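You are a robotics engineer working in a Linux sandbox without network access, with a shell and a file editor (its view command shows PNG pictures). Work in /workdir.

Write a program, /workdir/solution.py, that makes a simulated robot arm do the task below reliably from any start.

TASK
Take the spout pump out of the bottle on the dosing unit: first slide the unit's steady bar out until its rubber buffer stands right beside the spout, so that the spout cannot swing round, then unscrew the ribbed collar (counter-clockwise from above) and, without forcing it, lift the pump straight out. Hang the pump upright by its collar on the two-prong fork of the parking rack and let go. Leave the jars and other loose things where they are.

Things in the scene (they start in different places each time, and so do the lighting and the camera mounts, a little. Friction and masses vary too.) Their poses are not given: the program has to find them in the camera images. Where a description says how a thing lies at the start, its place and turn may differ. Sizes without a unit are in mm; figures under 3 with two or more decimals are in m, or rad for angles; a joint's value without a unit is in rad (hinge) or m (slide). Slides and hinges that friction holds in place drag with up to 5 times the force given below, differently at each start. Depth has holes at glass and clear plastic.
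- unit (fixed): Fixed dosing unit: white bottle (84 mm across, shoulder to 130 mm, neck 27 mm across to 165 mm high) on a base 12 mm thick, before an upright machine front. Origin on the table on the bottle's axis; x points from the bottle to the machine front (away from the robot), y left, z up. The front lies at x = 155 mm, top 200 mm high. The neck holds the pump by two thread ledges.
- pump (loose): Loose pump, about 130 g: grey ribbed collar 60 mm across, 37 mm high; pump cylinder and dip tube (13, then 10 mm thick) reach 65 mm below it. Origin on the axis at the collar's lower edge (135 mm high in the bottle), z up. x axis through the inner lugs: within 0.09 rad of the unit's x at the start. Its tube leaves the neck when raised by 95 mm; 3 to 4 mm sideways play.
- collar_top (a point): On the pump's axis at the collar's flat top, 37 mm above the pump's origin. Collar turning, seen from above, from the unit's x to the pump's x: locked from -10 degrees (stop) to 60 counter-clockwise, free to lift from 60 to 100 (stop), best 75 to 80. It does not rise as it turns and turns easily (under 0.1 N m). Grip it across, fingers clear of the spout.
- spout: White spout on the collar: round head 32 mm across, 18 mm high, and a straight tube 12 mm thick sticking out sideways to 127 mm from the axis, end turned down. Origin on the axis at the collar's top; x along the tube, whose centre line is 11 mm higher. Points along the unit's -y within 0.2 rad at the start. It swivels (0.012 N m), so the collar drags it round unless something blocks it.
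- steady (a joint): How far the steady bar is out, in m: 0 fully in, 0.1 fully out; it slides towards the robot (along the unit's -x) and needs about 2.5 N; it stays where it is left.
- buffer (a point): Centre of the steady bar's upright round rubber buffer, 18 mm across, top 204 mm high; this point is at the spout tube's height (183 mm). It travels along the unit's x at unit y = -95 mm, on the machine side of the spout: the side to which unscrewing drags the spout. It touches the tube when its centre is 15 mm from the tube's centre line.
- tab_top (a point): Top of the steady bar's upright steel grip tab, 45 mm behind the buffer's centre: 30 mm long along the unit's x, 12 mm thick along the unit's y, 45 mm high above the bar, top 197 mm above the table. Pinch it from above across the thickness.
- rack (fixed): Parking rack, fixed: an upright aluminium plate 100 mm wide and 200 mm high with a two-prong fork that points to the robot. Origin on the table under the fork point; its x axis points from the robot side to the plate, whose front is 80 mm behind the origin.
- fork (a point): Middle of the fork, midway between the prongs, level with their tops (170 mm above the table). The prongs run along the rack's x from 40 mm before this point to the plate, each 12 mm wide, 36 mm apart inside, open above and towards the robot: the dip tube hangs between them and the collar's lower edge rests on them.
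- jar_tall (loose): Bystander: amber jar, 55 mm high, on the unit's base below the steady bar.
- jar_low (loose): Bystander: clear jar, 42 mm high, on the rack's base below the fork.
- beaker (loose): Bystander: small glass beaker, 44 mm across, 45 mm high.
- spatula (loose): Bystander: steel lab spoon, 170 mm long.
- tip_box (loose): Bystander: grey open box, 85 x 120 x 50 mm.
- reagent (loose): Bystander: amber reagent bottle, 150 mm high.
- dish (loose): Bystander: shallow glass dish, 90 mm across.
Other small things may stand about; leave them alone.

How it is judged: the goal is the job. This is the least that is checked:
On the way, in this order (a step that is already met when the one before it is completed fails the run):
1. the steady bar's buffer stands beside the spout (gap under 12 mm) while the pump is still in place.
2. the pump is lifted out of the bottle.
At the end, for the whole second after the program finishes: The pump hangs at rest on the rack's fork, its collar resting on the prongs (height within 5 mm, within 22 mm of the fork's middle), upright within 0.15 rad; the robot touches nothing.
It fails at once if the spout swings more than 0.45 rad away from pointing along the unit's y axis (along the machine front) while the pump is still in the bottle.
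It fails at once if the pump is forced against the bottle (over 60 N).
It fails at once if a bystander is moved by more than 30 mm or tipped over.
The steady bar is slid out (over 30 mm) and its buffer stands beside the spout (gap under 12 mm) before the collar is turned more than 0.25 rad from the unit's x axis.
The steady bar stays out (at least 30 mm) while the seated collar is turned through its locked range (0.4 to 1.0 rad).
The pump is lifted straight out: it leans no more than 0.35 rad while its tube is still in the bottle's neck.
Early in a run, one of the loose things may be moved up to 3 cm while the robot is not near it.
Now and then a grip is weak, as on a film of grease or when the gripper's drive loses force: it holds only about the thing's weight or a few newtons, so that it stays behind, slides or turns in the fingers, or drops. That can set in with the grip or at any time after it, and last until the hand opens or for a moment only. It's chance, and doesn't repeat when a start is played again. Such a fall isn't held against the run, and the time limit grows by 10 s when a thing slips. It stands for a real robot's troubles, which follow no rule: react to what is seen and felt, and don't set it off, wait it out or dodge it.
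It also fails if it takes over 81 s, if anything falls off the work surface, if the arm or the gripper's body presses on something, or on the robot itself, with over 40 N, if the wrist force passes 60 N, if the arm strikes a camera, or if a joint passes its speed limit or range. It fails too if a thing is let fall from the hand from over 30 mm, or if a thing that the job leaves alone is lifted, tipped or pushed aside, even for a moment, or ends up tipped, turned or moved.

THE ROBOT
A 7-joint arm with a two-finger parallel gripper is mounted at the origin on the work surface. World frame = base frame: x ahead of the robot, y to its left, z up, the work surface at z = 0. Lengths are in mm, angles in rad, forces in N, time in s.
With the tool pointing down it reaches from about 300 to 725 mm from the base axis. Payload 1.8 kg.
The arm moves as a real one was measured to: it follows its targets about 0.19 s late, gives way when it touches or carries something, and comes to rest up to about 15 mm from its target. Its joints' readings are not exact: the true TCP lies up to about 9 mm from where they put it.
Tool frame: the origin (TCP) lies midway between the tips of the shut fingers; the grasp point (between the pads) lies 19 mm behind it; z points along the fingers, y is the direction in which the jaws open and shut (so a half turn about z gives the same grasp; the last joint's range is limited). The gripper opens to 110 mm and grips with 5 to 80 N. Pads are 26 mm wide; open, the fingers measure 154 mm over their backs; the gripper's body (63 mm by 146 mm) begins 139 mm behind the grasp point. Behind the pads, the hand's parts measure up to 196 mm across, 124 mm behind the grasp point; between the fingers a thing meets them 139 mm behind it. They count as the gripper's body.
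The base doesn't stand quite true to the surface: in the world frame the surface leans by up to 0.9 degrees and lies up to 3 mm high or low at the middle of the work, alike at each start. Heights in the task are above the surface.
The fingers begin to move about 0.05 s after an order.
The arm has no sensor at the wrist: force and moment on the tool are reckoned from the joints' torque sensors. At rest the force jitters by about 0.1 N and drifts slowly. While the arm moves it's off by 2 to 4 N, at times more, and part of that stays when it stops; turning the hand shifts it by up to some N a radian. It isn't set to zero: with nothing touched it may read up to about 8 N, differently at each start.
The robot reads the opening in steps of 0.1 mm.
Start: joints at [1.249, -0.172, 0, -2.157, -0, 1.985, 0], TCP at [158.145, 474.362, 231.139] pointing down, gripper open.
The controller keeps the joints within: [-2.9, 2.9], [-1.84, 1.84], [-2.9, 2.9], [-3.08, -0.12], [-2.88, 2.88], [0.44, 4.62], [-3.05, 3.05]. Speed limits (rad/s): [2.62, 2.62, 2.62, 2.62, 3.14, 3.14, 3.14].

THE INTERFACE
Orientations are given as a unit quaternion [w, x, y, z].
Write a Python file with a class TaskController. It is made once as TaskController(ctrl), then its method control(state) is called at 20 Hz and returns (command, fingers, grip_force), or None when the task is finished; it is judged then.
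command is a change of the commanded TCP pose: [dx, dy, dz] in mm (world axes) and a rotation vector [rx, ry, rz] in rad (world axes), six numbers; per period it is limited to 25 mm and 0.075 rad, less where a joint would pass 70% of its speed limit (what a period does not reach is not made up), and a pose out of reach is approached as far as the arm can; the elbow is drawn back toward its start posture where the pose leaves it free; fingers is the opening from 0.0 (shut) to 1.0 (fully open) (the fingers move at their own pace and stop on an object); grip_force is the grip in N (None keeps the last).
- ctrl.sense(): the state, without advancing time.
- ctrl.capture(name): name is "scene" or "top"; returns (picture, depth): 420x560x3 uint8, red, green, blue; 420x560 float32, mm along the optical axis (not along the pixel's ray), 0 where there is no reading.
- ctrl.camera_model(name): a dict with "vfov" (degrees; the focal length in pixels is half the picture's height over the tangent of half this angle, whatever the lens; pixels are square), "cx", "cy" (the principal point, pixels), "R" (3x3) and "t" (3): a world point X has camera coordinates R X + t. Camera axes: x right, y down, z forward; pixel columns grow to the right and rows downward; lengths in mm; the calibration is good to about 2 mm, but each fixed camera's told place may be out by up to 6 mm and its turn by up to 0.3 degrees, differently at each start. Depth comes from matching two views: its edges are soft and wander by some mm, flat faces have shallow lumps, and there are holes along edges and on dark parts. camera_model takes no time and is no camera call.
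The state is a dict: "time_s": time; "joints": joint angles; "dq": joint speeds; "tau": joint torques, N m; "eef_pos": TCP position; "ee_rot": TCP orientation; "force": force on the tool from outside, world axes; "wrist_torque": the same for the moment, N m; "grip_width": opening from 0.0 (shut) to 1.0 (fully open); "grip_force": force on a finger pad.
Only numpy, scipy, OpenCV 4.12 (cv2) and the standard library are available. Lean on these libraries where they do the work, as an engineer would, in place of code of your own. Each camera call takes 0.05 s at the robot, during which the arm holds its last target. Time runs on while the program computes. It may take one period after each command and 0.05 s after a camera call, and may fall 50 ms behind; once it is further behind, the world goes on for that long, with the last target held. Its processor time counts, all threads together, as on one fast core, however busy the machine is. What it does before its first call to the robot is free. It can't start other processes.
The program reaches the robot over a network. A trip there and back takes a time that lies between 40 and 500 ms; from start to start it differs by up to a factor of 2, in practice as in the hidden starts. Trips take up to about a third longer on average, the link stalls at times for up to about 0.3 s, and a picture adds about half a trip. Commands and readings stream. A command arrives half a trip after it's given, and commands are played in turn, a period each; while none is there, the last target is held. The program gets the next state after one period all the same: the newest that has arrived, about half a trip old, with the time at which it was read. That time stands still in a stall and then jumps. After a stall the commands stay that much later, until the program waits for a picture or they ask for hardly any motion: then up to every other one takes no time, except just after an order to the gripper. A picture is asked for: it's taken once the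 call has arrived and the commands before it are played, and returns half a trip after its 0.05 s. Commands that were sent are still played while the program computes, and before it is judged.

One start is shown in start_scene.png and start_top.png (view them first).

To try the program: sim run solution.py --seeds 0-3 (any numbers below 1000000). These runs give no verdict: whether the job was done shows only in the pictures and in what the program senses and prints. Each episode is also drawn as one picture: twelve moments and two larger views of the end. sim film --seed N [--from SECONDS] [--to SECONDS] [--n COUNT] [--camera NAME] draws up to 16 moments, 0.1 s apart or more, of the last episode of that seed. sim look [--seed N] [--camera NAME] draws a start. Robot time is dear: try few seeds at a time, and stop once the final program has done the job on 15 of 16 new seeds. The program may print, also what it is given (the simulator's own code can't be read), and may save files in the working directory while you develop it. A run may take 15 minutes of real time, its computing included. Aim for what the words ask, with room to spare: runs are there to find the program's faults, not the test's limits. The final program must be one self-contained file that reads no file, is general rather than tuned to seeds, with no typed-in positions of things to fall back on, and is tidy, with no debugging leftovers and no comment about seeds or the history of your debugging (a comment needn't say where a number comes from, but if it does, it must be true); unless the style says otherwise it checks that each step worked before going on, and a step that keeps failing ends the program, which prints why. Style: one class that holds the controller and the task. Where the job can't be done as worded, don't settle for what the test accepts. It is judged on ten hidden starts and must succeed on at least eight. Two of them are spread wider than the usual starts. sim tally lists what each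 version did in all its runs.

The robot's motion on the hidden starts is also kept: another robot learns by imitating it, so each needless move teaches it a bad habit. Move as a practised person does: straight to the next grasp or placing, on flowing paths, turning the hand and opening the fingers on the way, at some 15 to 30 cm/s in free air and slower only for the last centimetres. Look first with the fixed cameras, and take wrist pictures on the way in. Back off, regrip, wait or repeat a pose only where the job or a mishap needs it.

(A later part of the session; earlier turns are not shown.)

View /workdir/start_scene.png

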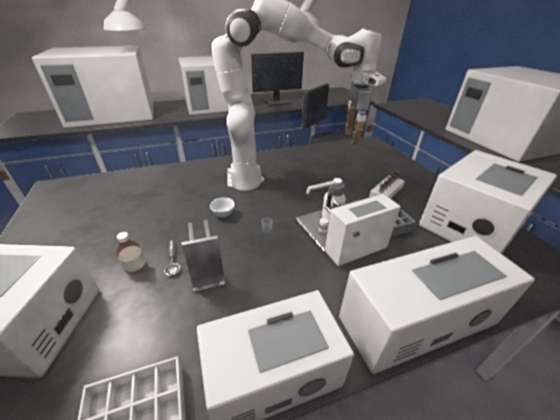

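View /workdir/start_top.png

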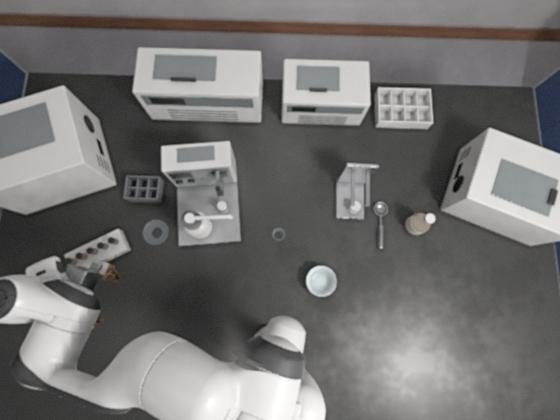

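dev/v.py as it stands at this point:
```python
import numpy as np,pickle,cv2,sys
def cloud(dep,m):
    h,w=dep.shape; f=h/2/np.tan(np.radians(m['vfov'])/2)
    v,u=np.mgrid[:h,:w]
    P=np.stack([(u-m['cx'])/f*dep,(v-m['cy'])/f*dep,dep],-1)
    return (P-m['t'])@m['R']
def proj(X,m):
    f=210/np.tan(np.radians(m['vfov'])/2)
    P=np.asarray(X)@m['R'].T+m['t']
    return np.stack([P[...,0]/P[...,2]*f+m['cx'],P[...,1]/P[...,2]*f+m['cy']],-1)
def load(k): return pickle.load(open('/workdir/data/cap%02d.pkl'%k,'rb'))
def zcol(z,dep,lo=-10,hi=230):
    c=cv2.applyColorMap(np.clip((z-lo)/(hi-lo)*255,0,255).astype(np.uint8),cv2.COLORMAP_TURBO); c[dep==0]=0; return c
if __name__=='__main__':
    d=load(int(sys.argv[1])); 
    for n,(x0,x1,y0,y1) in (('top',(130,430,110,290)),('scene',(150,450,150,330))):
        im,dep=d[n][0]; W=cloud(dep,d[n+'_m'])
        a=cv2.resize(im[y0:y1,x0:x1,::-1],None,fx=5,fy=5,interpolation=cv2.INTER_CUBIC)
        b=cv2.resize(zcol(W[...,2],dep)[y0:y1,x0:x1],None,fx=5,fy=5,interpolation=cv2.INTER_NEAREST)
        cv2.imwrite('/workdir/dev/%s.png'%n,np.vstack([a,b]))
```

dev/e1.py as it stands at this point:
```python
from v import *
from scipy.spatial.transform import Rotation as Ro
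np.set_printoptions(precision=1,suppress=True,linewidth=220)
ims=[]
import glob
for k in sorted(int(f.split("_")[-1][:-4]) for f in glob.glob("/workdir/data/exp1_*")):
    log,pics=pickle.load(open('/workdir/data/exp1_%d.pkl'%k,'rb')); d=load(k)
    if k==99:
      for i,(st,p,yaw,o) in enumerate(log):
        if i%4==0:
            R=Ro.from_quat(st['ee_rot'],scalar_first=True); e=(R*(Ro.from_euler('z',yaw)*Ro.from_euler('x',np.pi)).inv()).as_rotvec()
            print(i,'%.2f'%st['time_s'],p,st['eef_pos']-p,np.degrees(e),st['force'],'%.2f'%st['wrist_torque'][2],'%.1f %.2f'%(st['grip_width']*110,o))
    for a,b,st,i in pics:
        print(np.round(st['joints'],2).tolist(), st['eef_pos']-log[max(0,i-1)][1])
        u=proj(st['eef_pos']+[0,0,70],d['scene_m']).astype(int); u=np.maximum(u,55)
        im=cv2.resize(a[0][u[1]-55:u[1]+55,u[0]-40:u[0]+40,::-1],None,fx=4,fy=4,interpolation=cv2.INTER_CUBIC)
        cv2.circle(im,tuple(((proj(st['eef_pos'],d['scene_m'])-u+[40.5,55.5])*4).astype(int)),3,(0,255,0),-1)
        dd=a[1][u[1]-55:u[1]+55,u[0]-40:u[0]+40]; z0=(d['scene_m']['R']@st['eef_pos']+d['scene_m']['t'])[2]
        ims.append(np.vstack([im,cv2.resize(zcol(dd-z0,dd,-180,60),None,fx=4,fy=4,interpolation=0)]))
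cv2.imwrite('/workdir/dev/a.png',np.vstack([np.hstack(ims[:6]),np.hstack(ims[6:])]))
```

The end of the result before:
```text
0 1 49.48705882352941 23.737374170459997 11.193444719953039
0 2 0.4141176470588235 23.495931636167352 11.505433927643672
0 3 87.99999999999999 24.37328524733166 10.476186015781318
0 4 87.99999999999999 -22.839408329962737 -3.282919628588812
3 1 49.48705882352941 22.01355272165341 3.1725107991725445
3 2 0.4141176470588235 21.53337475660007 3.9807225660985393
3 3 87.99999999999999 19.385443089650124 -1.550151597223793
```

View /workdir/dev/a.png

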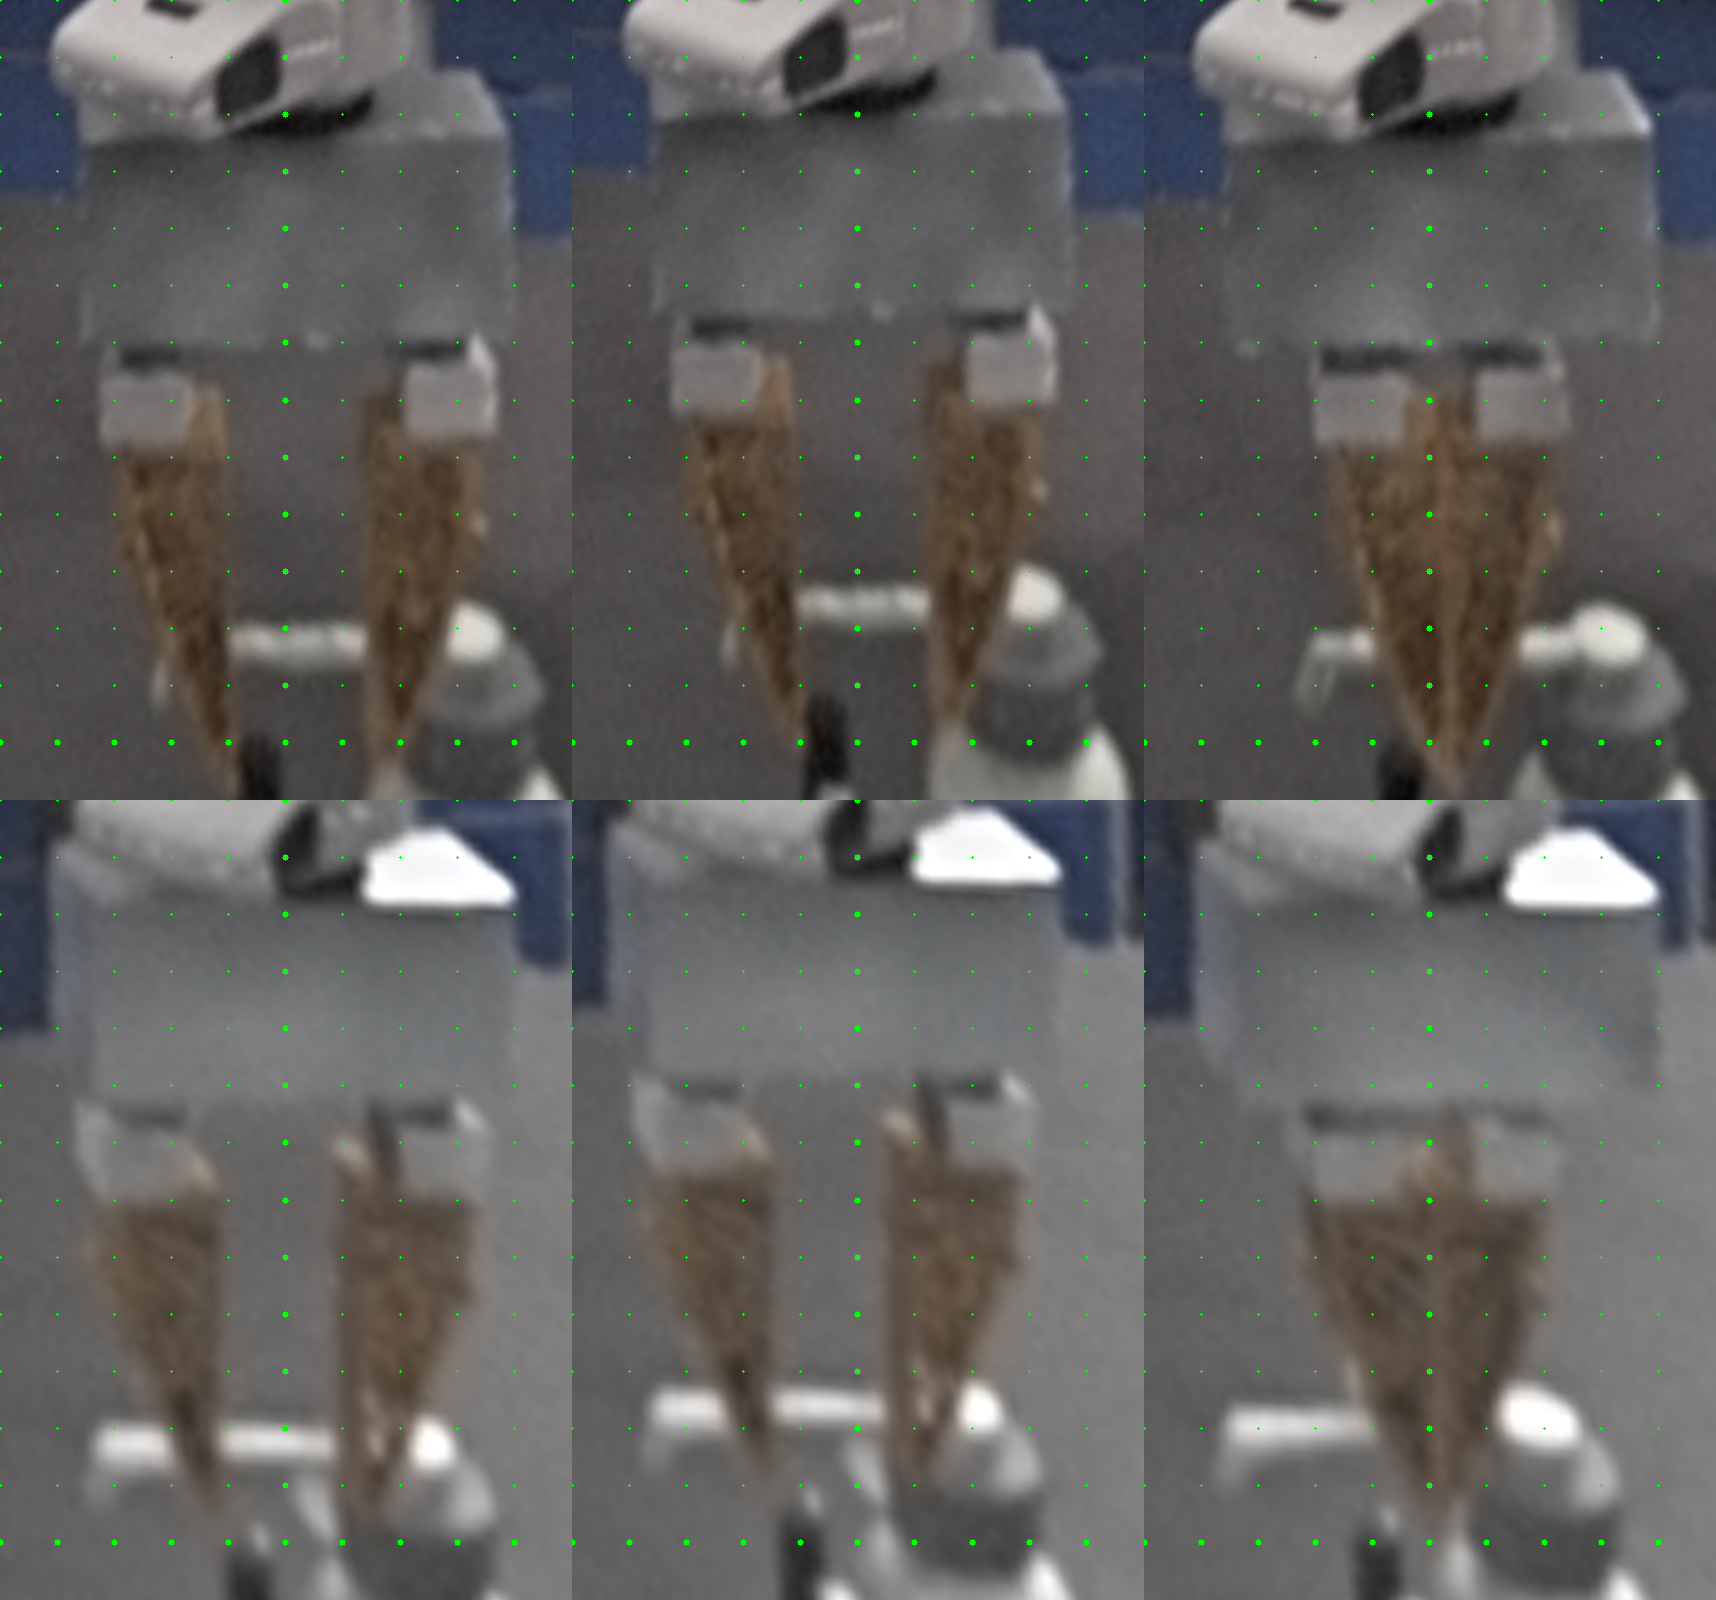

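```bash
cd /workdir; cat > dev/e3.py <<'E'
from v import *
from scipy.spatial.transform import Rotation as Ro
from scipy.spatial import ConvexHull
from scipy.optimize import minimize
np.set_printoptions(precision=1,suppress=True,linewidth=220)
F=210/np.tan(np.radians(37))
def fingers(w,S):
    t0,t1,z1,t2,z2,x0,x1=S[:7]; out=[]
    for s in (-1,1):
        out.append(np.array([[sx*x,s*(w/2+y),z] for sx in (-1,1) for x,y,z in ((x0,0,0),(x0,t0,0),(x1,t1,-z1),(x1,t2,-z2),(x1,0,-z2))]))
    return out
def body(hx): return np.array([[x,y,z] for x in (-hx,hx) for y in (-73,73) for z in (-158,-228)])
def cast(V,rays):
    E=ConvexHull(V).equations; dn=rays@E[:,:3].T; t=-E[:,3]/np.where(abs(dn)<1e-9,1e-9,dn)
    a=np.where(dn<0,t,-np.inf).max(-1); b=np.where(dn>0,t,np.inf).min(-1); return np.where(a<b,a,np.inf)
def pix(P,m): return P[:,:2]/P[:,2:]*F+[m['cx'],m['cy']]
def see(a,st,m,S,dbg=False):
    R=Ro.from_quat(st['ee_rot'],scalar_first=True).as_matrix(); w=st['grip_width']*110
    cam=lambda V,o:(V@R.T+st['eef_pos'])@m['R'].T+m['t']+o
    im=a[0].astype(np.float32); org=np.clip(im[...,0]-im[...,2],0,45); o=np.zeros(3)
    for it,rg in enumerate((9,2)):
        Fg=[cam(V,o) for V in fingers(w,S)]; uv=[pix(V,m) for V in Fg]; al=np.vstack(uv)
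        lo=np.floor(al.min(0)).astype(int)-4; hi=np.ceil(al.max(0)).astype(int)+5; sz=hi-lo
        T=np.zeros((sz[1]*8,sz[0]*8),np.uint8)
        for u in uv: cv2.fillConvexPoly(T,cv2.convexHull(np.round(((u-lo+.5)*8-.5)*16).astype(np.int32)),255,shift=4)
        T=cv2.GaussianBlur(cv2.resize(T,tuple(sz),interpolation=cv2.INTER_AREA).astype(np.float32),(0,0),.8)
        sc=cv2.matchTemplate(org[lo[1]-rg:hi[1]+rg,lo[0]-rg:hi[0]+rg],T,cv2.TM_CCOEFF_NORMED)
        i,j=np.unravel_index(sc[1:-1,1:-1].argmax(),(2*rg-1,2*rg-1)); i+=1;j+=1
        pk=lambda a,b,c:.5*(a-c)/(a-2*b+c)
        sh=np.array([j-rg+pk(*sc[i,j-1:j+2]),i-rg+pk(*sc[i-1:i+2,j])]); c=np.vstack(Fg).mean(0)
        o[:2]+=sh*c[2]/F; res=[]
        for Vs in (fingers(w,S),[body(S[7])]):
            Vs=[cam(V,o) for V in Vs]; al=pix(np.vstack(Vs),m); lo=np.maximum(al.min(0).astype(int)-1,0); hi=al.max(0).astype(int)+2
            v,u=np.mgrid[lo[1]:hi[1],lo[0]:hi[0]]; rays=np.stack([(u-m['cx'])/F,(v-m['cy'])/F,u*0+1],-1)
            D=np.min([cast(V,rays) for V in Vs],0); d=a[1][v,u]
            ok=cv2.erode(np.isfinite(D).astype(np.uint8),np.ones((5,5)),borderValue=0).astype(bool)&(d>0); e=(d-D)[ok]; e=e[abs(e)<30]
            res.append((np.median(e),len(e),np.median(abs(e-np.median(e)))))
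        o+=c/c[2]*res[0][0]
    return m['R'].T@o,sc.max(),res
D=[]
for k in (0,3):
    log,pics=pickle.load(open('/workdir/data/exp1_%d.pkl'%k,'rb')); m=load(k)['scene_m']
    D+=[(p[0],p[2],m) for p in pics]
S=np.array([3,35,88,39,118,11,13,31.5])
def rep(S):
    for a,st,m in D:
        o,s,res=see(a,st,m,S); print(o,'%.3f'%s,np.array(res).ravel())
rep(S)
r=minimize(lambda x:-np.mean([see(a,st,m,np.r_[x,31.5])[1] for a,st,m in D]),S[:7],method='Nelder-Mead',options=dict(maxfev=200,initial_simplex=np.vstack([S[:7],S[:7]+2*np.eye(7)])))
print(r.x); rep(np.r_[r.x,31.5])
E
python3 dev/e3.py
```

```text
[ -6.2   0.4 -10.1] 0.894 [  0.6 111.    3.2   0.2 297.    4.7]
[ -1.8   4.5 -20.4] 0.924 [   0.   526.     1.8    6.1 1939.     1.4]
[ -1.5   4.8 -19. ] 0.910 [   0.1  659.     1.6    6.7 1973.     1.6]
[ -1.2   5.8 -14.3] 0.923 [  0.  422.    3.   -1.4 949.    9.5]
[ -1.9   6.5 -18.2] 0.914 [   0.4  418.     2.     4.2 1040.     2.6]
[ -7.3   3.4 -15.4] 0.923 [  -0.   289.     1.9    1.8 1201.     1.7]
[-6.   0.9 -0.8] 0.900 [ -0.9 109.    2.8  -3.3 333.    4.7]
[-7.7  3.9 -5.2] 0.922 [   0.7  297.     2.     1.8 1146.     1.9]
[-7.3  2.9 -3.7] 0.913 [   0.5  366.     2.2    2.6 1158.     1.9]
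[-6.5  0.8 -6.7] 0.932 [  0.1 234.    2.6  -2.2 413.    4.1]
[-6.1  3.1 -1.5] 0.934 [  0.7 266.    2.1   2.5 803.    4.3]
[-3.7  4.8 -3.5] 0.925 [ -0.  346.    2.9   0.7 885.    5.5]
[  5.1  42.8  82.   37.  106.9  14.    9.8]
[-6.9  0.9 -1.5] 0.901 [ -0.7  93.    1.8   1.3 300.    7.7]
[-0.1  4.7 -4.9] 0.933 [   0.5  578.     1.5    8.6 2054.     1.1]
[-0.2  5.2 -4.8] 0.917 [   0.   708.     1.9    8.4 2033.     1.2]
[-1.5  5.3 -4.4] 0.938 [  0.2 395.    2.1   4.6 968.    8.9]
[-2.   6.6 -9. ] 0.934 [  -0.1  386.     3.5    3.2 1114.     2.1]
[-6.1  2.1 -2.2] 0.934 [   0.1  312.     2.5    4.  1230.     1.5]
[-7.1  2.3  8.6] 0.929 [  0.1  97.    3.4  -1.8 346.    6. ]
[-6.2  2.9  8.1] 0.938 [  -0.   308.     2.8    3.1 1151.     1.6]
[-5.6  2.3 10. ] 0.926 [  -0.   377.     3.     4.3 1136.     1.7]
[-8.   0.8  3. ] 0.954 [ -0.4 193.    4.6  -3.6 489.    3.8]
[-5.1  2.4  9. ] 0.945 [ -0.3 258.    2.8   4.  819.    3.4]
[-4.3  5.8  6. ] 0.936 [  0.  319.    3.4   0.8 886.    3. ]
```

```bash
cd /workdir; cat > solution.py <<'E'
"""Take the spout pump out of the dosing unit's bottle and hang it on the parking rack.

The fixtures are found in both fixed cameras. Before each grasp or placing the scene camera
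also finds the orange fingers, which ties the arm's readings to the picture.
Lengths are in mm and angles in rad. The "table frame" is the world as a camera sees it,
levelled on the work surface; the "arm frame" is the world as the joint readings give it.
"""
from collections import deque

import cv2
import numpy as np
from scipy.optimize import least_squares
from scipy.spatial import ConvexHull
from scipy.spatial.transform import Rotation

PERIOD = 0.05
FULL_OPENING = 110.0
UP = np.array([0.0, 0.0, 1.0])

# The dosing unit, in its own frame.
MACHINE = (155.0, 240.0, -140.0, 80.0)      # x and y range of the machine's top
BAR_Y = -95.0
TAB_BEHIND_BUFFER = 45.0
BUFFER_TOUCH = 15.0
COLLAR_LOW = 135.0
COLLAR_WIDTH = 60.0
TUBE_HEIGHT = 183.0
SPOUT_REACH = 127.0
FORK_HEIGHT = 170.0

# The plan view in which the fixtures are first searched.
CELL = 5.0
PLAN_ORIGIN = np.array([180.0, -560.0])
PLAN_SHAPE = (150, 224)


class TaskController:
    class Failure(Exception):
        """A step that cannot be made to work."""

    def __init__(self, ctrl):
        cv2.setNumThreads(1)
        self.ctrl = ctrl
        self.unit_templates = self.turned_templates(self.unit_template, 60)
        self.rack_templates = self.turned_templates(self.rack_template, 26)
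        self.cams = {}
        self.state = None
        self.opening = FULL_OPENING
        self.grip = 20.0
        self.steps = self.task()

    def control(self, state):
        self.state = state
        try:
            return next(self.steps), self.opening / FULL_OPENING, self.grip
        except StopIteration:
            return None
        except self.Failure as reason:
            print(f"Stopped: {reason}")
            return None

    #TASK

    # ------------------------------------------------------------------ looking

    def survey(self):
        """Find the work surface, the unit, the rack, the spout and the steady bar."""
        started = self.state["time_s"]
        shots = {name: self.ctrl.capture(name) for name in ("top", "scene")}
        self.state = self.ctrl.sense()
        self.trip = np.clip(((self.state["time_s"] - started) / 2 - 0.05) / 1.4, 0.04, 0.5)
        planes = [self.level_camera(name, depth) for name, (_, depth) in shots.items()]
        grey = {name: self.grey(picture) for name, (picture, _) in shots.items()}

        self.plan = self.plan_view(shots["top"][1])
        unit = self.match_plan(self.unit_templates, "dosing unit")
        rack = self.match_plan(self.rack_templates, "parking rack")
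        unit = self.fit_edges("top", grey["top"], self.unit_edges("top"), unit, 8)
        rack = self.fit_edges("top", grey["top"], self.rack_edges("top"), rack, 8)
        self.spout = self.find_spout(grey["top"], shots["top"][1], unit)
        self.buffer_x = self.find_buffer("top", grey["top"], unit, 40.0, 100.0)

        # The hand is measured in the scene camera, so the fixtures are placed in its table frame.
        self.unit = self.fit_edges("scene", grey["scene"], self.unit_edges("scene"), unit, 20)
        apart = np.append(self.unit[:2] - unit[:2], 0.0)
        self.rack = self.fit_edges("scene", grey["scene"], self.rack_edges("scene"), rack + apart, 6)
        self.unit[2], self.rack[2] = (self.unit[2] + unit[2]) / 2, rack[2]

        # Until the hand has been seen, the mean of the two cameras is the best guess.
        self.tilt, self.shift = self.plane_pose(np.mean(planes, axis=0))
        self.shift -= apart / 2
        self.dbg = (unit, rack)

    @staticmethod
    def grey(picture):
        return cv2.cvtColor(picture, cv2.COLOR_RGB2GRAY).astype(np.float32)

    @staticmethod
    def plane_pose(plane):
        """Rotation and shift that take z = 0 to the plane z = a x + b y + c."""
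        a, b, c = plane
        tilt = Rotation.from_rotvec([b, -a, 0.0])
        middle = np.array([500.0, 0.0, 0.0])
        return tilt, middle + (a * middle[0] + c) * UP - tilt.apply(middle)

    def level_camera(self, name, depth):
        """Fit the work surface and keep the camera's model in its table frame."""
        cam = self.cams[name] = dict(self.ctrl.camera_model(name))
        cam["f"] = depth.shape[0] / 2 / np.tan(np.radians(cam["vfov"]) / 2)
        points = self.cloud(name, depth, step=3)
        x, y, z = points.T
        points = points[(abs(z) < 25) & (x > 150) & (x < 800) & (abs(y) < 450)]
        rows = np.c_[points[:, :2], np.ones(len(points))]
        flat = np.ones(len(points), bool)
        for _ in range(8):
            plane = np.linalg.lstsq(rows[flat], points[flat, 2], rcond=None)[0]
            height = points[:, 2] - rows @ plane
            flat = abs(height) < 2.5 * height[flat].std()
        tilt, shift = self.plane_pose(plane)
        cam["t"] = cam["t"] + cam["R"] @ shift
        cam["R"] = cam["R"] @ tilt.as_matrix()
        cam["eye"] = -cam["R"].T @ cam["t"]
        return plane

    def rays(self, name, u, v):
        """Directions through pixels, scaled to a depth of 1."""
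        cam = self.cams[name]
        return np.stack([(u - cam["cx"]) / cam["f"], (v - cam["cy"]) / cam["f"], np.ones(u.shape)], -1) @ cam["R"]

    def cloud(self, name, depth, step=1):
        cam = self.cams[name]
        v, u = (step * index for index in np.nonzero(depth[::step, ::step]))
        return self.rays(name, u, v) * depth[v, u, None] - cam["R"].T @ cam["t"]

    def project(self, name, points):
        cam = self.cams[name]
        seen = points @ cam["R"].T + cam["t"]
        return seen[..., :2] / seen[..., 2:] * cam["f"] + [cam["cx"], cam["cy"]]

    @staticmethod
    def sample(image, pixels):
        pixels = pixels.astype(np.float32)
        return cv2.remap(image, pixels[..., 0], pixels[..., 1], cv2.INTER_CUBIC, borderMode=cv2.BORDER_REPLICATE)

    @staticmethod
    def place(pose, points):
        """Points given in a fixture's frame, in the table frame; pose is (x, y, yaw)."""
        return np.asarray(points, float) @ Rotation.from_rotvec(pose[2] * UP).as_matrix().T + [pose[0], pose[1], 0.0]

    def plan_view(self, depth):
        """Cells of the plan view that hold something about as high as the fixtures."""
        points = self.cloud("top", depth)
        cells = np.floor((points[(points[:, 2] > 150) & (points[:, 2] < 220), :2] - PLAN_ORIGIN) / CELL).astype(int)
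        cells = cells[((cells >= 0) & (cells < PLAN_SHAPE)).all(axis=1)]
        plan = np.zeros(PLAN_SHAPE, np.float32)
        plan[cells[:, 0], cells[:, 1]] = 1.0
        return plan

    @staticmethod
    def within(x, y, x0, x1, y0, y1):
        return (x > x0) & (x < x1) & (y > y0) & (y < y1)

    def unit_template(self, x, y):
        """Parts of the plan that the unit fills, and parts that it leaves empty."""
        radius = np.hypot(x, y)
        beside = self.within(x, y, 115, 240, -160, 100) & ~self.within(x, y, 150, 240, -145, 85) & (abs(y - BAR_Y) > 20)
        return (radius < 35, self.within(x, y, *MACHINE)), ((radius > 45) & (radius < 70) & (y > -30), beside)

    def rack_template(self, x, y):
        y = abs(y)
        prongs, plate = self.within(x, y, -40, 80, 18, 30), self.within(x, y, 74, 88, -1, 50)
        beside = self.within(x, y, -60, 65, -1, 13) | self.within(x, y, -60, 65, 36, 60)
        ends = self.within(x, y, 97, 115, -1, 60) | self.within(x, y, -60, -45, -1, 60)
        return (prongs, plate), (beside, ends)

    @staticmethod
    def turned_templates(template, half):
        x, y = np.mgrid[-half:half + 1, -half:half + 1] * CELL
        kernels = []
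        for yaw in np.arange(-0.63, 0.64, 0.07):
            c, s = np.cos(yaw), np.sin(yaw)
            filled, empty = template(c * x + s * y, c * y - s * x)
            kernel = sum(part / part.sum() for part in filled) - sum(part / part.sum() for part in empty)
            kernels.append((yaw, (kernel / 2).astype(np.float32)))
        return kernels

    def match_plan(self, templates, what):
        scores = np.array([cv2.filter2D(self.plan, -1, kernel, borderType=cv2.BORDER_CONSTANT) for _, kernel in templates])
        turn, *cell = np.unravel_index(scores.argmax(), scores.shape)
        self.dbg_s = getattr(self, 'dbg_s', []) + [scores.max()]
        if scores.max() < 0.4:
            raise self.Failure(f"the {what} is not to be seen")
        return np.append(PLAN_ORIGIN + (np.array(cell) + 0.5) * CELL, templates[turn][0])

    @staticmethod
    def outline(corners, z=None):
        """Points and directions along a polyline, about 6 mm apart."""
        corners = np.array(corners, float)
        if z is not None:
            corners = np.c_[corners, np.full(len(corners), z)]
        rows = []
        for a, b in zip(corners, corners[1:]):
            length = np.linalg.norm(b - a)
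            count = max(1, round(length / 6))
            rows += [np.r_[a + (b - a) * (i + 0.5) / count, (b - a) / length] for i in range(count)]
        return np.array(rows)

    def rectangle(self, x0, x1, y0, y1, z):
        return self.outline([(x0, y0), (x1, y0), (x1, y1), (x0, y1), (x0, y0)], z)

    def unit_edges(self, name):
        """Edges that a camera sees: the machine's top, its lid, the spout's head and the base."""
        around = np.linspace(-0.9, 4.0, 16)
        edges = [self.rectangle(*MACHINE, 200), self.rectangle(178.5, 228.5, -90, 30, 201),
                 self.outline(16 * np.c_[np.cos(around), np.sin(around)], 190)]
        if name == "top":
            edges.append(self.outline([(140, 80), (-60, 80), (-60, -140), (60, -140)], 12))
        return np.vstack(edges)

    def rack_edges(self, name):
        """Edges that a camera sees: the plate's top, the prongs, and the base or the plate's sides."""
        edges = [self.rectangle(80, 92, -50, 50, 200)]
        edges += [self.outline([(40, y - 6), (-40, y - 6), (-40, y + 6), (40, y + 6)], FORK_HEIGHT) for y in (-24, 24)]
        if name == "top":
            edges.append(self.outline([(70, 50), (-50, 50), (-50, -50), (70, -50)], 10))
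        return np.vstack(edges)

    def fit_edges(self, name, grey, edges, pose, search):
        """Refine a fixture's pose so that its edges lie on the picture's; it may be `search` mm off."""
        def pixels(at):
            return self.project(name, self.place(at, edges[:, :3]))

        along = self.project(name, self.place(pose, edges[:, :3] + edges[:, 3:])) - pixels(pose)
        across = along[:, ::-1] * [1, -1] / np.linalg.norm(along, axis=1, keepdims=True)

        def contrast(at):
            return abs(self.sample(grey, at + 0.75 * across) - self.sample(grey, at - 0.75 * across))

        steps = np.arange(-search, search + 1, 2.0)
        shifts = np.stack(np.meshgrid(steps, steps, [0.0]), -1).reshape(-1, 3)
        shifted = self.project(name, self.place(pose, edges[:, :3]) + shifts[:, None])
        pose = pose + shifts[np.sqrt(contrast(shifted)).mean(axis=1).argmax()]
        for reach in (2.5, 1.5, 1.2):
            offsets = np.arange(-reach, reach + 0.01, 0.1)
            start = pixels(pose)
            strength = contrast(start + offsets[:, None, None] * across)
            best, peak = strength.argmax(axis=0), strength.max(axis=0)
            weight = np.sqrt(np.minimum(peak / 25, 1)) * (best > 0) * (best < len(offsets) - 1) * (peak > 6)
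            found = start + offsets[best, None] * across
            pose = least_squares(lambda at: weight * ((pixels(at) - found) * across).sum(axis=1), pose,
                                 loss="cauchy", f_scale=0.4, x_scale=[1, 1, 0.01], xtol=1e-4).x
        return pose

    def find_spout(self, grey, depth, unit):
        """The spout's turn from the unit's -y: a bright ridge that stands above what lies behind it."""
        turns = np.arange(-0.4, 0.4, 0.004)
        out = np.stack([np.sin(turns), -np.cos(turns), 0 * turns], -1)[:, None]
        middle = out * np.arange(45.0, 118.0, 3.0)[:, None] + TUBE_HEIGHT * UP

        def beside(image, offset):
            return self.sample(image, self.project("top", self.place(unit, middle + offset * np.cross(UP, out))))

        level = (self.cams["top"]["R"] @ self.place(unit, [0, -80, TUBE_HEIGHT]) + self.cams["top"]["t"])[2]
        raised = np.where(depth == 0, 0.5, abs(depth - level) < 60).astype(np.float32)
        roughly = turns[sum(beside(raised, offset) for offset in (-4, 0, 4)).mean(axis=1).argmax()]
        sides = [beside(grey, 3.5 * side) - beside(grey, 8.5 * side) for side in (-1, 1)]
        ridge = sum(np.tanh(side / 30) for side in sides).mean(axis=1)
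        self.dbg_sp = roughly, ridge.max()
        return turns[np.where(abs(turns - roughly) < 0.07, ridge, -np.inf).argmax()]

    @staticmethod
    def block(xs, ys, zs):
        return np.array([(x, y, z) for x in xs for y in ys for z in zs], float)

    @staticmethod
    def post(x, y, radius, zs):
        around = np.arange(12) * np.pi / 6
        return np.array([(x + radius * np.cos(a), y + radius * np.sin(a), z) for a in around for z in zs])

    def window(self, name, points, margin):
        """Pixel columns and rows of the box around some points."""
        pixels = self.project(name, points)
        low, high = np.floor(pixels.min(axis=0)) - margin, np.ceil(pixels.max(axis=0)) + margin
        return np.meshgrid(np.arange(low[0], high[0] + 1), np.arange(low[1], high[1] + 1))

    def render(self, name, solids, u, v):
        """For each pixel, the depth of the nearest convex solid and its index (-1 for none)."""
        rays, eye = self.rays(name, u, v).astype(np.float32), self.cams[name]["eye"]
        depths = []
        for corners in solids:
            faces = np.unique(ConvexHull(corners - eye).equations.round(4), axis=0).astype(np.float32)
            facing = np.tensordot(faces[:, :3], rays, (1, -1)) + 1e-9
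            hits = -faces[:, 3, None, None] / facing
            enter = np.where(facing < 0, hits, -np.inf).max(axis=0)
            depths.append(np.where(enter < np.where(facing > 0, hits, np.inf).min(axis=0), enter, np.inf))
        depth = np.min(depths, axis=0)
        return depth, np.where(np.isfinite(depth), np.argmin(depths, axis=0), -1)

    def silhouette(self, name, solids, count, u, v):
        """The visible share of the first `count` solids in each pixel, blurred like the picture."""
        fine = [cv2.resize(grid, None, fx=2, fy=2, interpolation=cv2.INTER_NEAREST) for grid in (u, v)]
        fine[0] += np.arange(fine[0].shape[1]) % 2 * 0.5 - 0.25
        fine[1] += np.arange(fine[1].shape[0])[:, None] % 2 * 0.5 - 0.25
        index = self.render(name, solids, *fine)[1]
        share = cv2.resize(((index >= 0) & (index < count)).astype(np.float32), u.shape[::-1], interpolation=cv2.INTER_AREA)
        return cv2.GaussianBlur(share, (0, 0), 0.7)

    def find_buffer(self, name, grey, unit, low, high):
        """The x of the steady bar's black buffer in the unit's frame, between low and high."""
        middle = (low + high) / 2
        solids = [self.place(unit, self.post(middle, BAR_Y, 9, (160, 204))),
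                  self.place(unit, self.block(middle + TAB_BEHIND_BUFFER + np.array([-15, 15]), (BAR_Y - 6, BAR_Y + 6), (152, 197)))]
        u, v = self.window(name, solids[0], 3)
        shape = self.silhouette(name, solids, 1, u, v)
        near = cv2.dilate(shape, np.ones((5, 5))) > 0.5
        places = np.arange(low, high, 0.5)
        track = self.project(name, self.place(unit, [(x, BAR_Y, 190) for x in (*places, middle)]))
        patches = self.sample(grey, np.c_[u[near], v[near]] + (track[:-1] - track[-1])[:, None])
        dark = -np.minimum(patches, 2.0 * np.percentile(patches, 2) + 10)
        scores = dark @ (shape[near] - shape[near].mean())
        self.dbg_b = np.corrcoef(dark[scores.argmax()], shape[near])[0, 1]
        return places[scores.argmax()]
E
cat > dev/off.py <<'E'
import sys,time; sys.path.insert(0,'/workdir')
from v import *
import solution as S
np.set_printoptions(precision=2,suppress=True,linewidth=220)
class Fake:
    def __init__(s,d,i=0): s.d=d; s.i=i
    def capture(s,n): return s.d[n][s.i]
    def camera_model(s,n): return s.d[n+'_m']
    def sense(s): return dict(s.d['st'],time_s=.5)
def make(d,i=0):
    if not hasattr(S.TaskController,'task'): S.TaskController.task=lambda s:None
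    c=S.TaskController(Fake(d,i)); c.state=d['st']; t=time.time(); c.survey(); c.T=time.time()-t; return c
if __name__=='__main__':
  ims=[]
  for k in range(12):
    d=load(k)
    for i in (0,1):
      c=make(d,i); u,r=c.dbg; b=c.dbg_b
      print(k,np.array(c.dbg_s),u,c.unit-u,r,c.rack-r,'sp %.3f %.3f %.2f'%(c.spout,*c.dbg_sp),'buf',c.buffer_x,'%.2f'%b,c.find_buffer('scene',c.grey(d['scene'][i][0]),c.unit,40,100),'%.2f t %.2f'%(c.dbg_b,c.T))
    for n,p in (('top',u),('scene',c.unit)):
      big=cv2.resize(d[n][1][0][...,::-1],None,fx=5,fy=5,interpolation=cv2.INTER_CUBIC)
      pts=[[np.sin(c.spout)*r,-np.cos(c.spout)*r,183] for r in range(30,128,12)]+list(c.post(c.buffer_x,-95,9,[204]))+list(c.block([c.buffer_x+30,c.buffer_x+60],[-101,-89],[197]))
      for q in c.project(n,c.place(p,pts)): cv2.circle(big,tuple(((q+.5)*5).astype(int)),1,(0,0,255),-1)
      q=(c.project(n,c.place(p,[60,-70,190]))*5).astype(int); ims.append(big[q[1]-160:q[1]+160,q[0]-150:q[0]+150])
  cv2.imwrite('/workdir/dev/a.png',np.vstack([np.hstack(ims[i:i+6]) for i in range(0,24,6)]))
E
OMP_NUM_THREADS=1 OPENBLAS_NUM_THREADS=1 python3 dev/off.py
```

View /workdir/dev/a.png

```text
0 [0.88 0.67] [ 389.33 -263.73    0.18] [  5.75 -10.01  -0.  ] [841.71 -49.49  -0.  ] [ -0.06 -11.24   0.  ] sp 0.052 0.120 1.64 buf 82.0 0.67 83.5 0.65 t 1.74
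0 [0.85 0.77] [ 389.53 -263.56    0.18] [  5.49 -10.26  -0.  ] [559.73 315.13  -0.03] [ 7.78 -4.    0.  ] sp 0.048 0.080 1.64 buf 82.0 0.72 87.0 0.67 t 1.19
1 [0.86 0.64] [362.42 227.73  -0.16] [-9.95  4.94  0.  ] [ 852.44 -275.37   -0.02] [-9.41  1.57  0.  ] sp 0.032 0.036 1.69 buf 80.5 0.65 86.0 0.59 t 0.88
1 [0.85 0.66] [362.54 227.62  -0.16] [-9.98  5.57  0.  ] [844.52 -57.16  -0.  ] [-11.79  -3.61   0.  ] sp 0.032 0.028 1.68 buf 80.5 0.64 86.0 0.62 t 0.43
2 [0.87 0.68] [ 432.36 -150.22    0.03] [2.52 2.67 0.  ] [379.07 229.51  -0.13] [3.13 2.54 0.  ] sp 0.052 0.036 1.74 buf 74.5 0.46 81.0 0.49 t 0.94
2 [0.88 0.72] [ 432.4  -150.27    0.03] [2.5  2.95 0.  ] [379.21 229.64  -0.14] [2.76 2.34 0.  ] sp 0.052 0.020 1.74 buf 74.5 0.48 81.5 0.48 t 0.46
3 [0.9  0.64] [395.45 256.75  -0.19] [-7.14  1.23 -0.  ] [835.5  443.3   -0.08] [-0.64  4.59  0.  ] sp -0.024 -0.016 1.81 buf 81.5 0.75 84.0 0.79 t 1.35
3 [0.85 0.65] [395.37 256.76  -0.2 ] [-7.44  1.32 -0.  ] [841.15 -57.45  -0.02] [-6.35 11.59  0.  ] sp -0.024 -0.016 1.81 buf 81.5 0.73 84.0 0.75 t 0.70
4 [0.88 0.72] [471.94 -59.5   -0.11] [-5.8   4.93 -0.  ] [514.32 106.76   0.13] [-5.86  7.07  0.  ] sp -0.012 -0.032 1.81 buf 78.5 0.49 40.0 0.26 t 1.49
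4 [0.86 0.73] [472.1  -59.84  -0.11] [-6.01  5.13 -0.  ] [514.58 106.82   0.13] [-6.05  6.92  0.  ] sp -0.012 -0.028 1.81 buf 78.0 0.48 40.0 0.26 t 0.34
5 [0.86 0.71] [427.22 -71.47  -0.09] [ 0.43 -2.32  0.  ] [438.57 265.94  -0.18] [-2.38  0.39  0.  ] sp 0.108 0.124 1.93 buf 78.0 0.86 89.0 0.51 t 0.65
5 [0.86 0.71] [427.11 -71.48  -0.09] [ 0.3  -2.33  0.  ] [438.32 265.88  -0.18] [-1.13  0.25  0.  ] sp 0.104 0.120 1.93 buf 78.0 0.86 89.5 0.53 t 0.38
6 [0.86 0.67] [397.31 289.1   -0.17] [0.3  0.14 0.  ] [ 557.51 -231.19   -0.13] [ 7.6  -2.92  0.  ] sp 0.040 0.080 0.81 buf 79.0 0.80 88.0 0.83 t 0.73
6 [0.84 0.64] [397.28 289.12  -0.17] [0.19 0.3  0.  ] [ 557.54 -231.16   -0.13] [ 7.41 -2.85  0.  ] sp 0.036 0.100 0.82 buf 79.0 0.78 88.0 0.83 t 0.37
7 [0.87 0.74] [526.84 250.43  -0.05] [ 6.41  0.68 -0.  ] [ 427.63 -223.45   -0.06] [ 9.77 -1.55  0.  ] sp 0.024 0.068 1.18 buf 81.5 0.93 82.0 0.86 t 0.76
7 [0.87 0.72] [526.78 250.43  -0.05] [ 6.3   0.74 -0.  ] [ 427.45 -223.41   -0.06] [ 9.9  -1.73  0.  ] sp 0.020 0.016 1.21 buf 81.5 0.94 82.0 0.87 t 0.45
8 [0.85 0.71] [418.29 204.08   0.11] [1.52 4.79 0.  ] [ 521.69 -130.39   -0.05] [2.59 1.67 0.  ] sp -0.140 -0.116 0.71 buf 79.0 0.83 84.5 0.61 t 0.63
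8 [0.86 0.69] [418.34 204.18   0.11] [1.72 4.8  0.  ] [ 521.88 -130.32   -0.06] [2.94 1.55 0.  ] sp -0.140 -0.120 0.72 buf 80.5 0.83 84.5 0.62 t 0.44
9 [0.8 0.7] [ 522.69 -197.54    0.11] [-8.52  0.11  0.  ] [574.81 219.44   0.16] [-8.61  9.14  0.  ] sp 0.008 -0.004 1.91 buf 77.5 0.66 85.5 0.51 t 0.56
9 [0.81 0.69] [ 522.81 -197.58    0.11] [-8.49 -0.13  0.  ] [574.96 219.48   0.16] [-8.66  9.2   0.  ] sp 0.008 -0.004 1.91 buf 77.5 0.65 85.0 0.48 t 0.46
10 [0.84 0.76] [369.34 309.03  -0.19] [-0.33 -2.48  0.  ] [ 497.54 -251.77   -0.14] [ 3.75 -5.91  0.  ] sp -0.016 -0.012 1.25 buf 84.0 0.86 89.0 0.54 t 0.67
10 [0.88 0.77] [369.19 308.84  -0.19] [ 0.05 -2.13 -0.  ] [ 497.45 -251.59   -0.14] [ 3.91 -5.99  0.  ] sp -0.016 -0.012 1.25 buf 84.0 0.87 88.5 0.56 t 0.44
11 [0.85 0.65] [459.42 260.6   -0.14] [1.74 2.58 0.  ] [ 560.01 -101.33    0.14] [2.16 6.23 0.  ] sp 0.064 0.092 1.70 buf 81.0 0.86 84.5 0.78 t 0.60
11 [0.86 0.66] [459.24 260.49  -0.14] [1.35 2.6  0.  ] [ 560.05 -101.17    0.14] [1.96 5.9  0.  ] sp 0.064 0.096 1.70 buf 81.0 0.86 85.0 0.80 t 0.42
```

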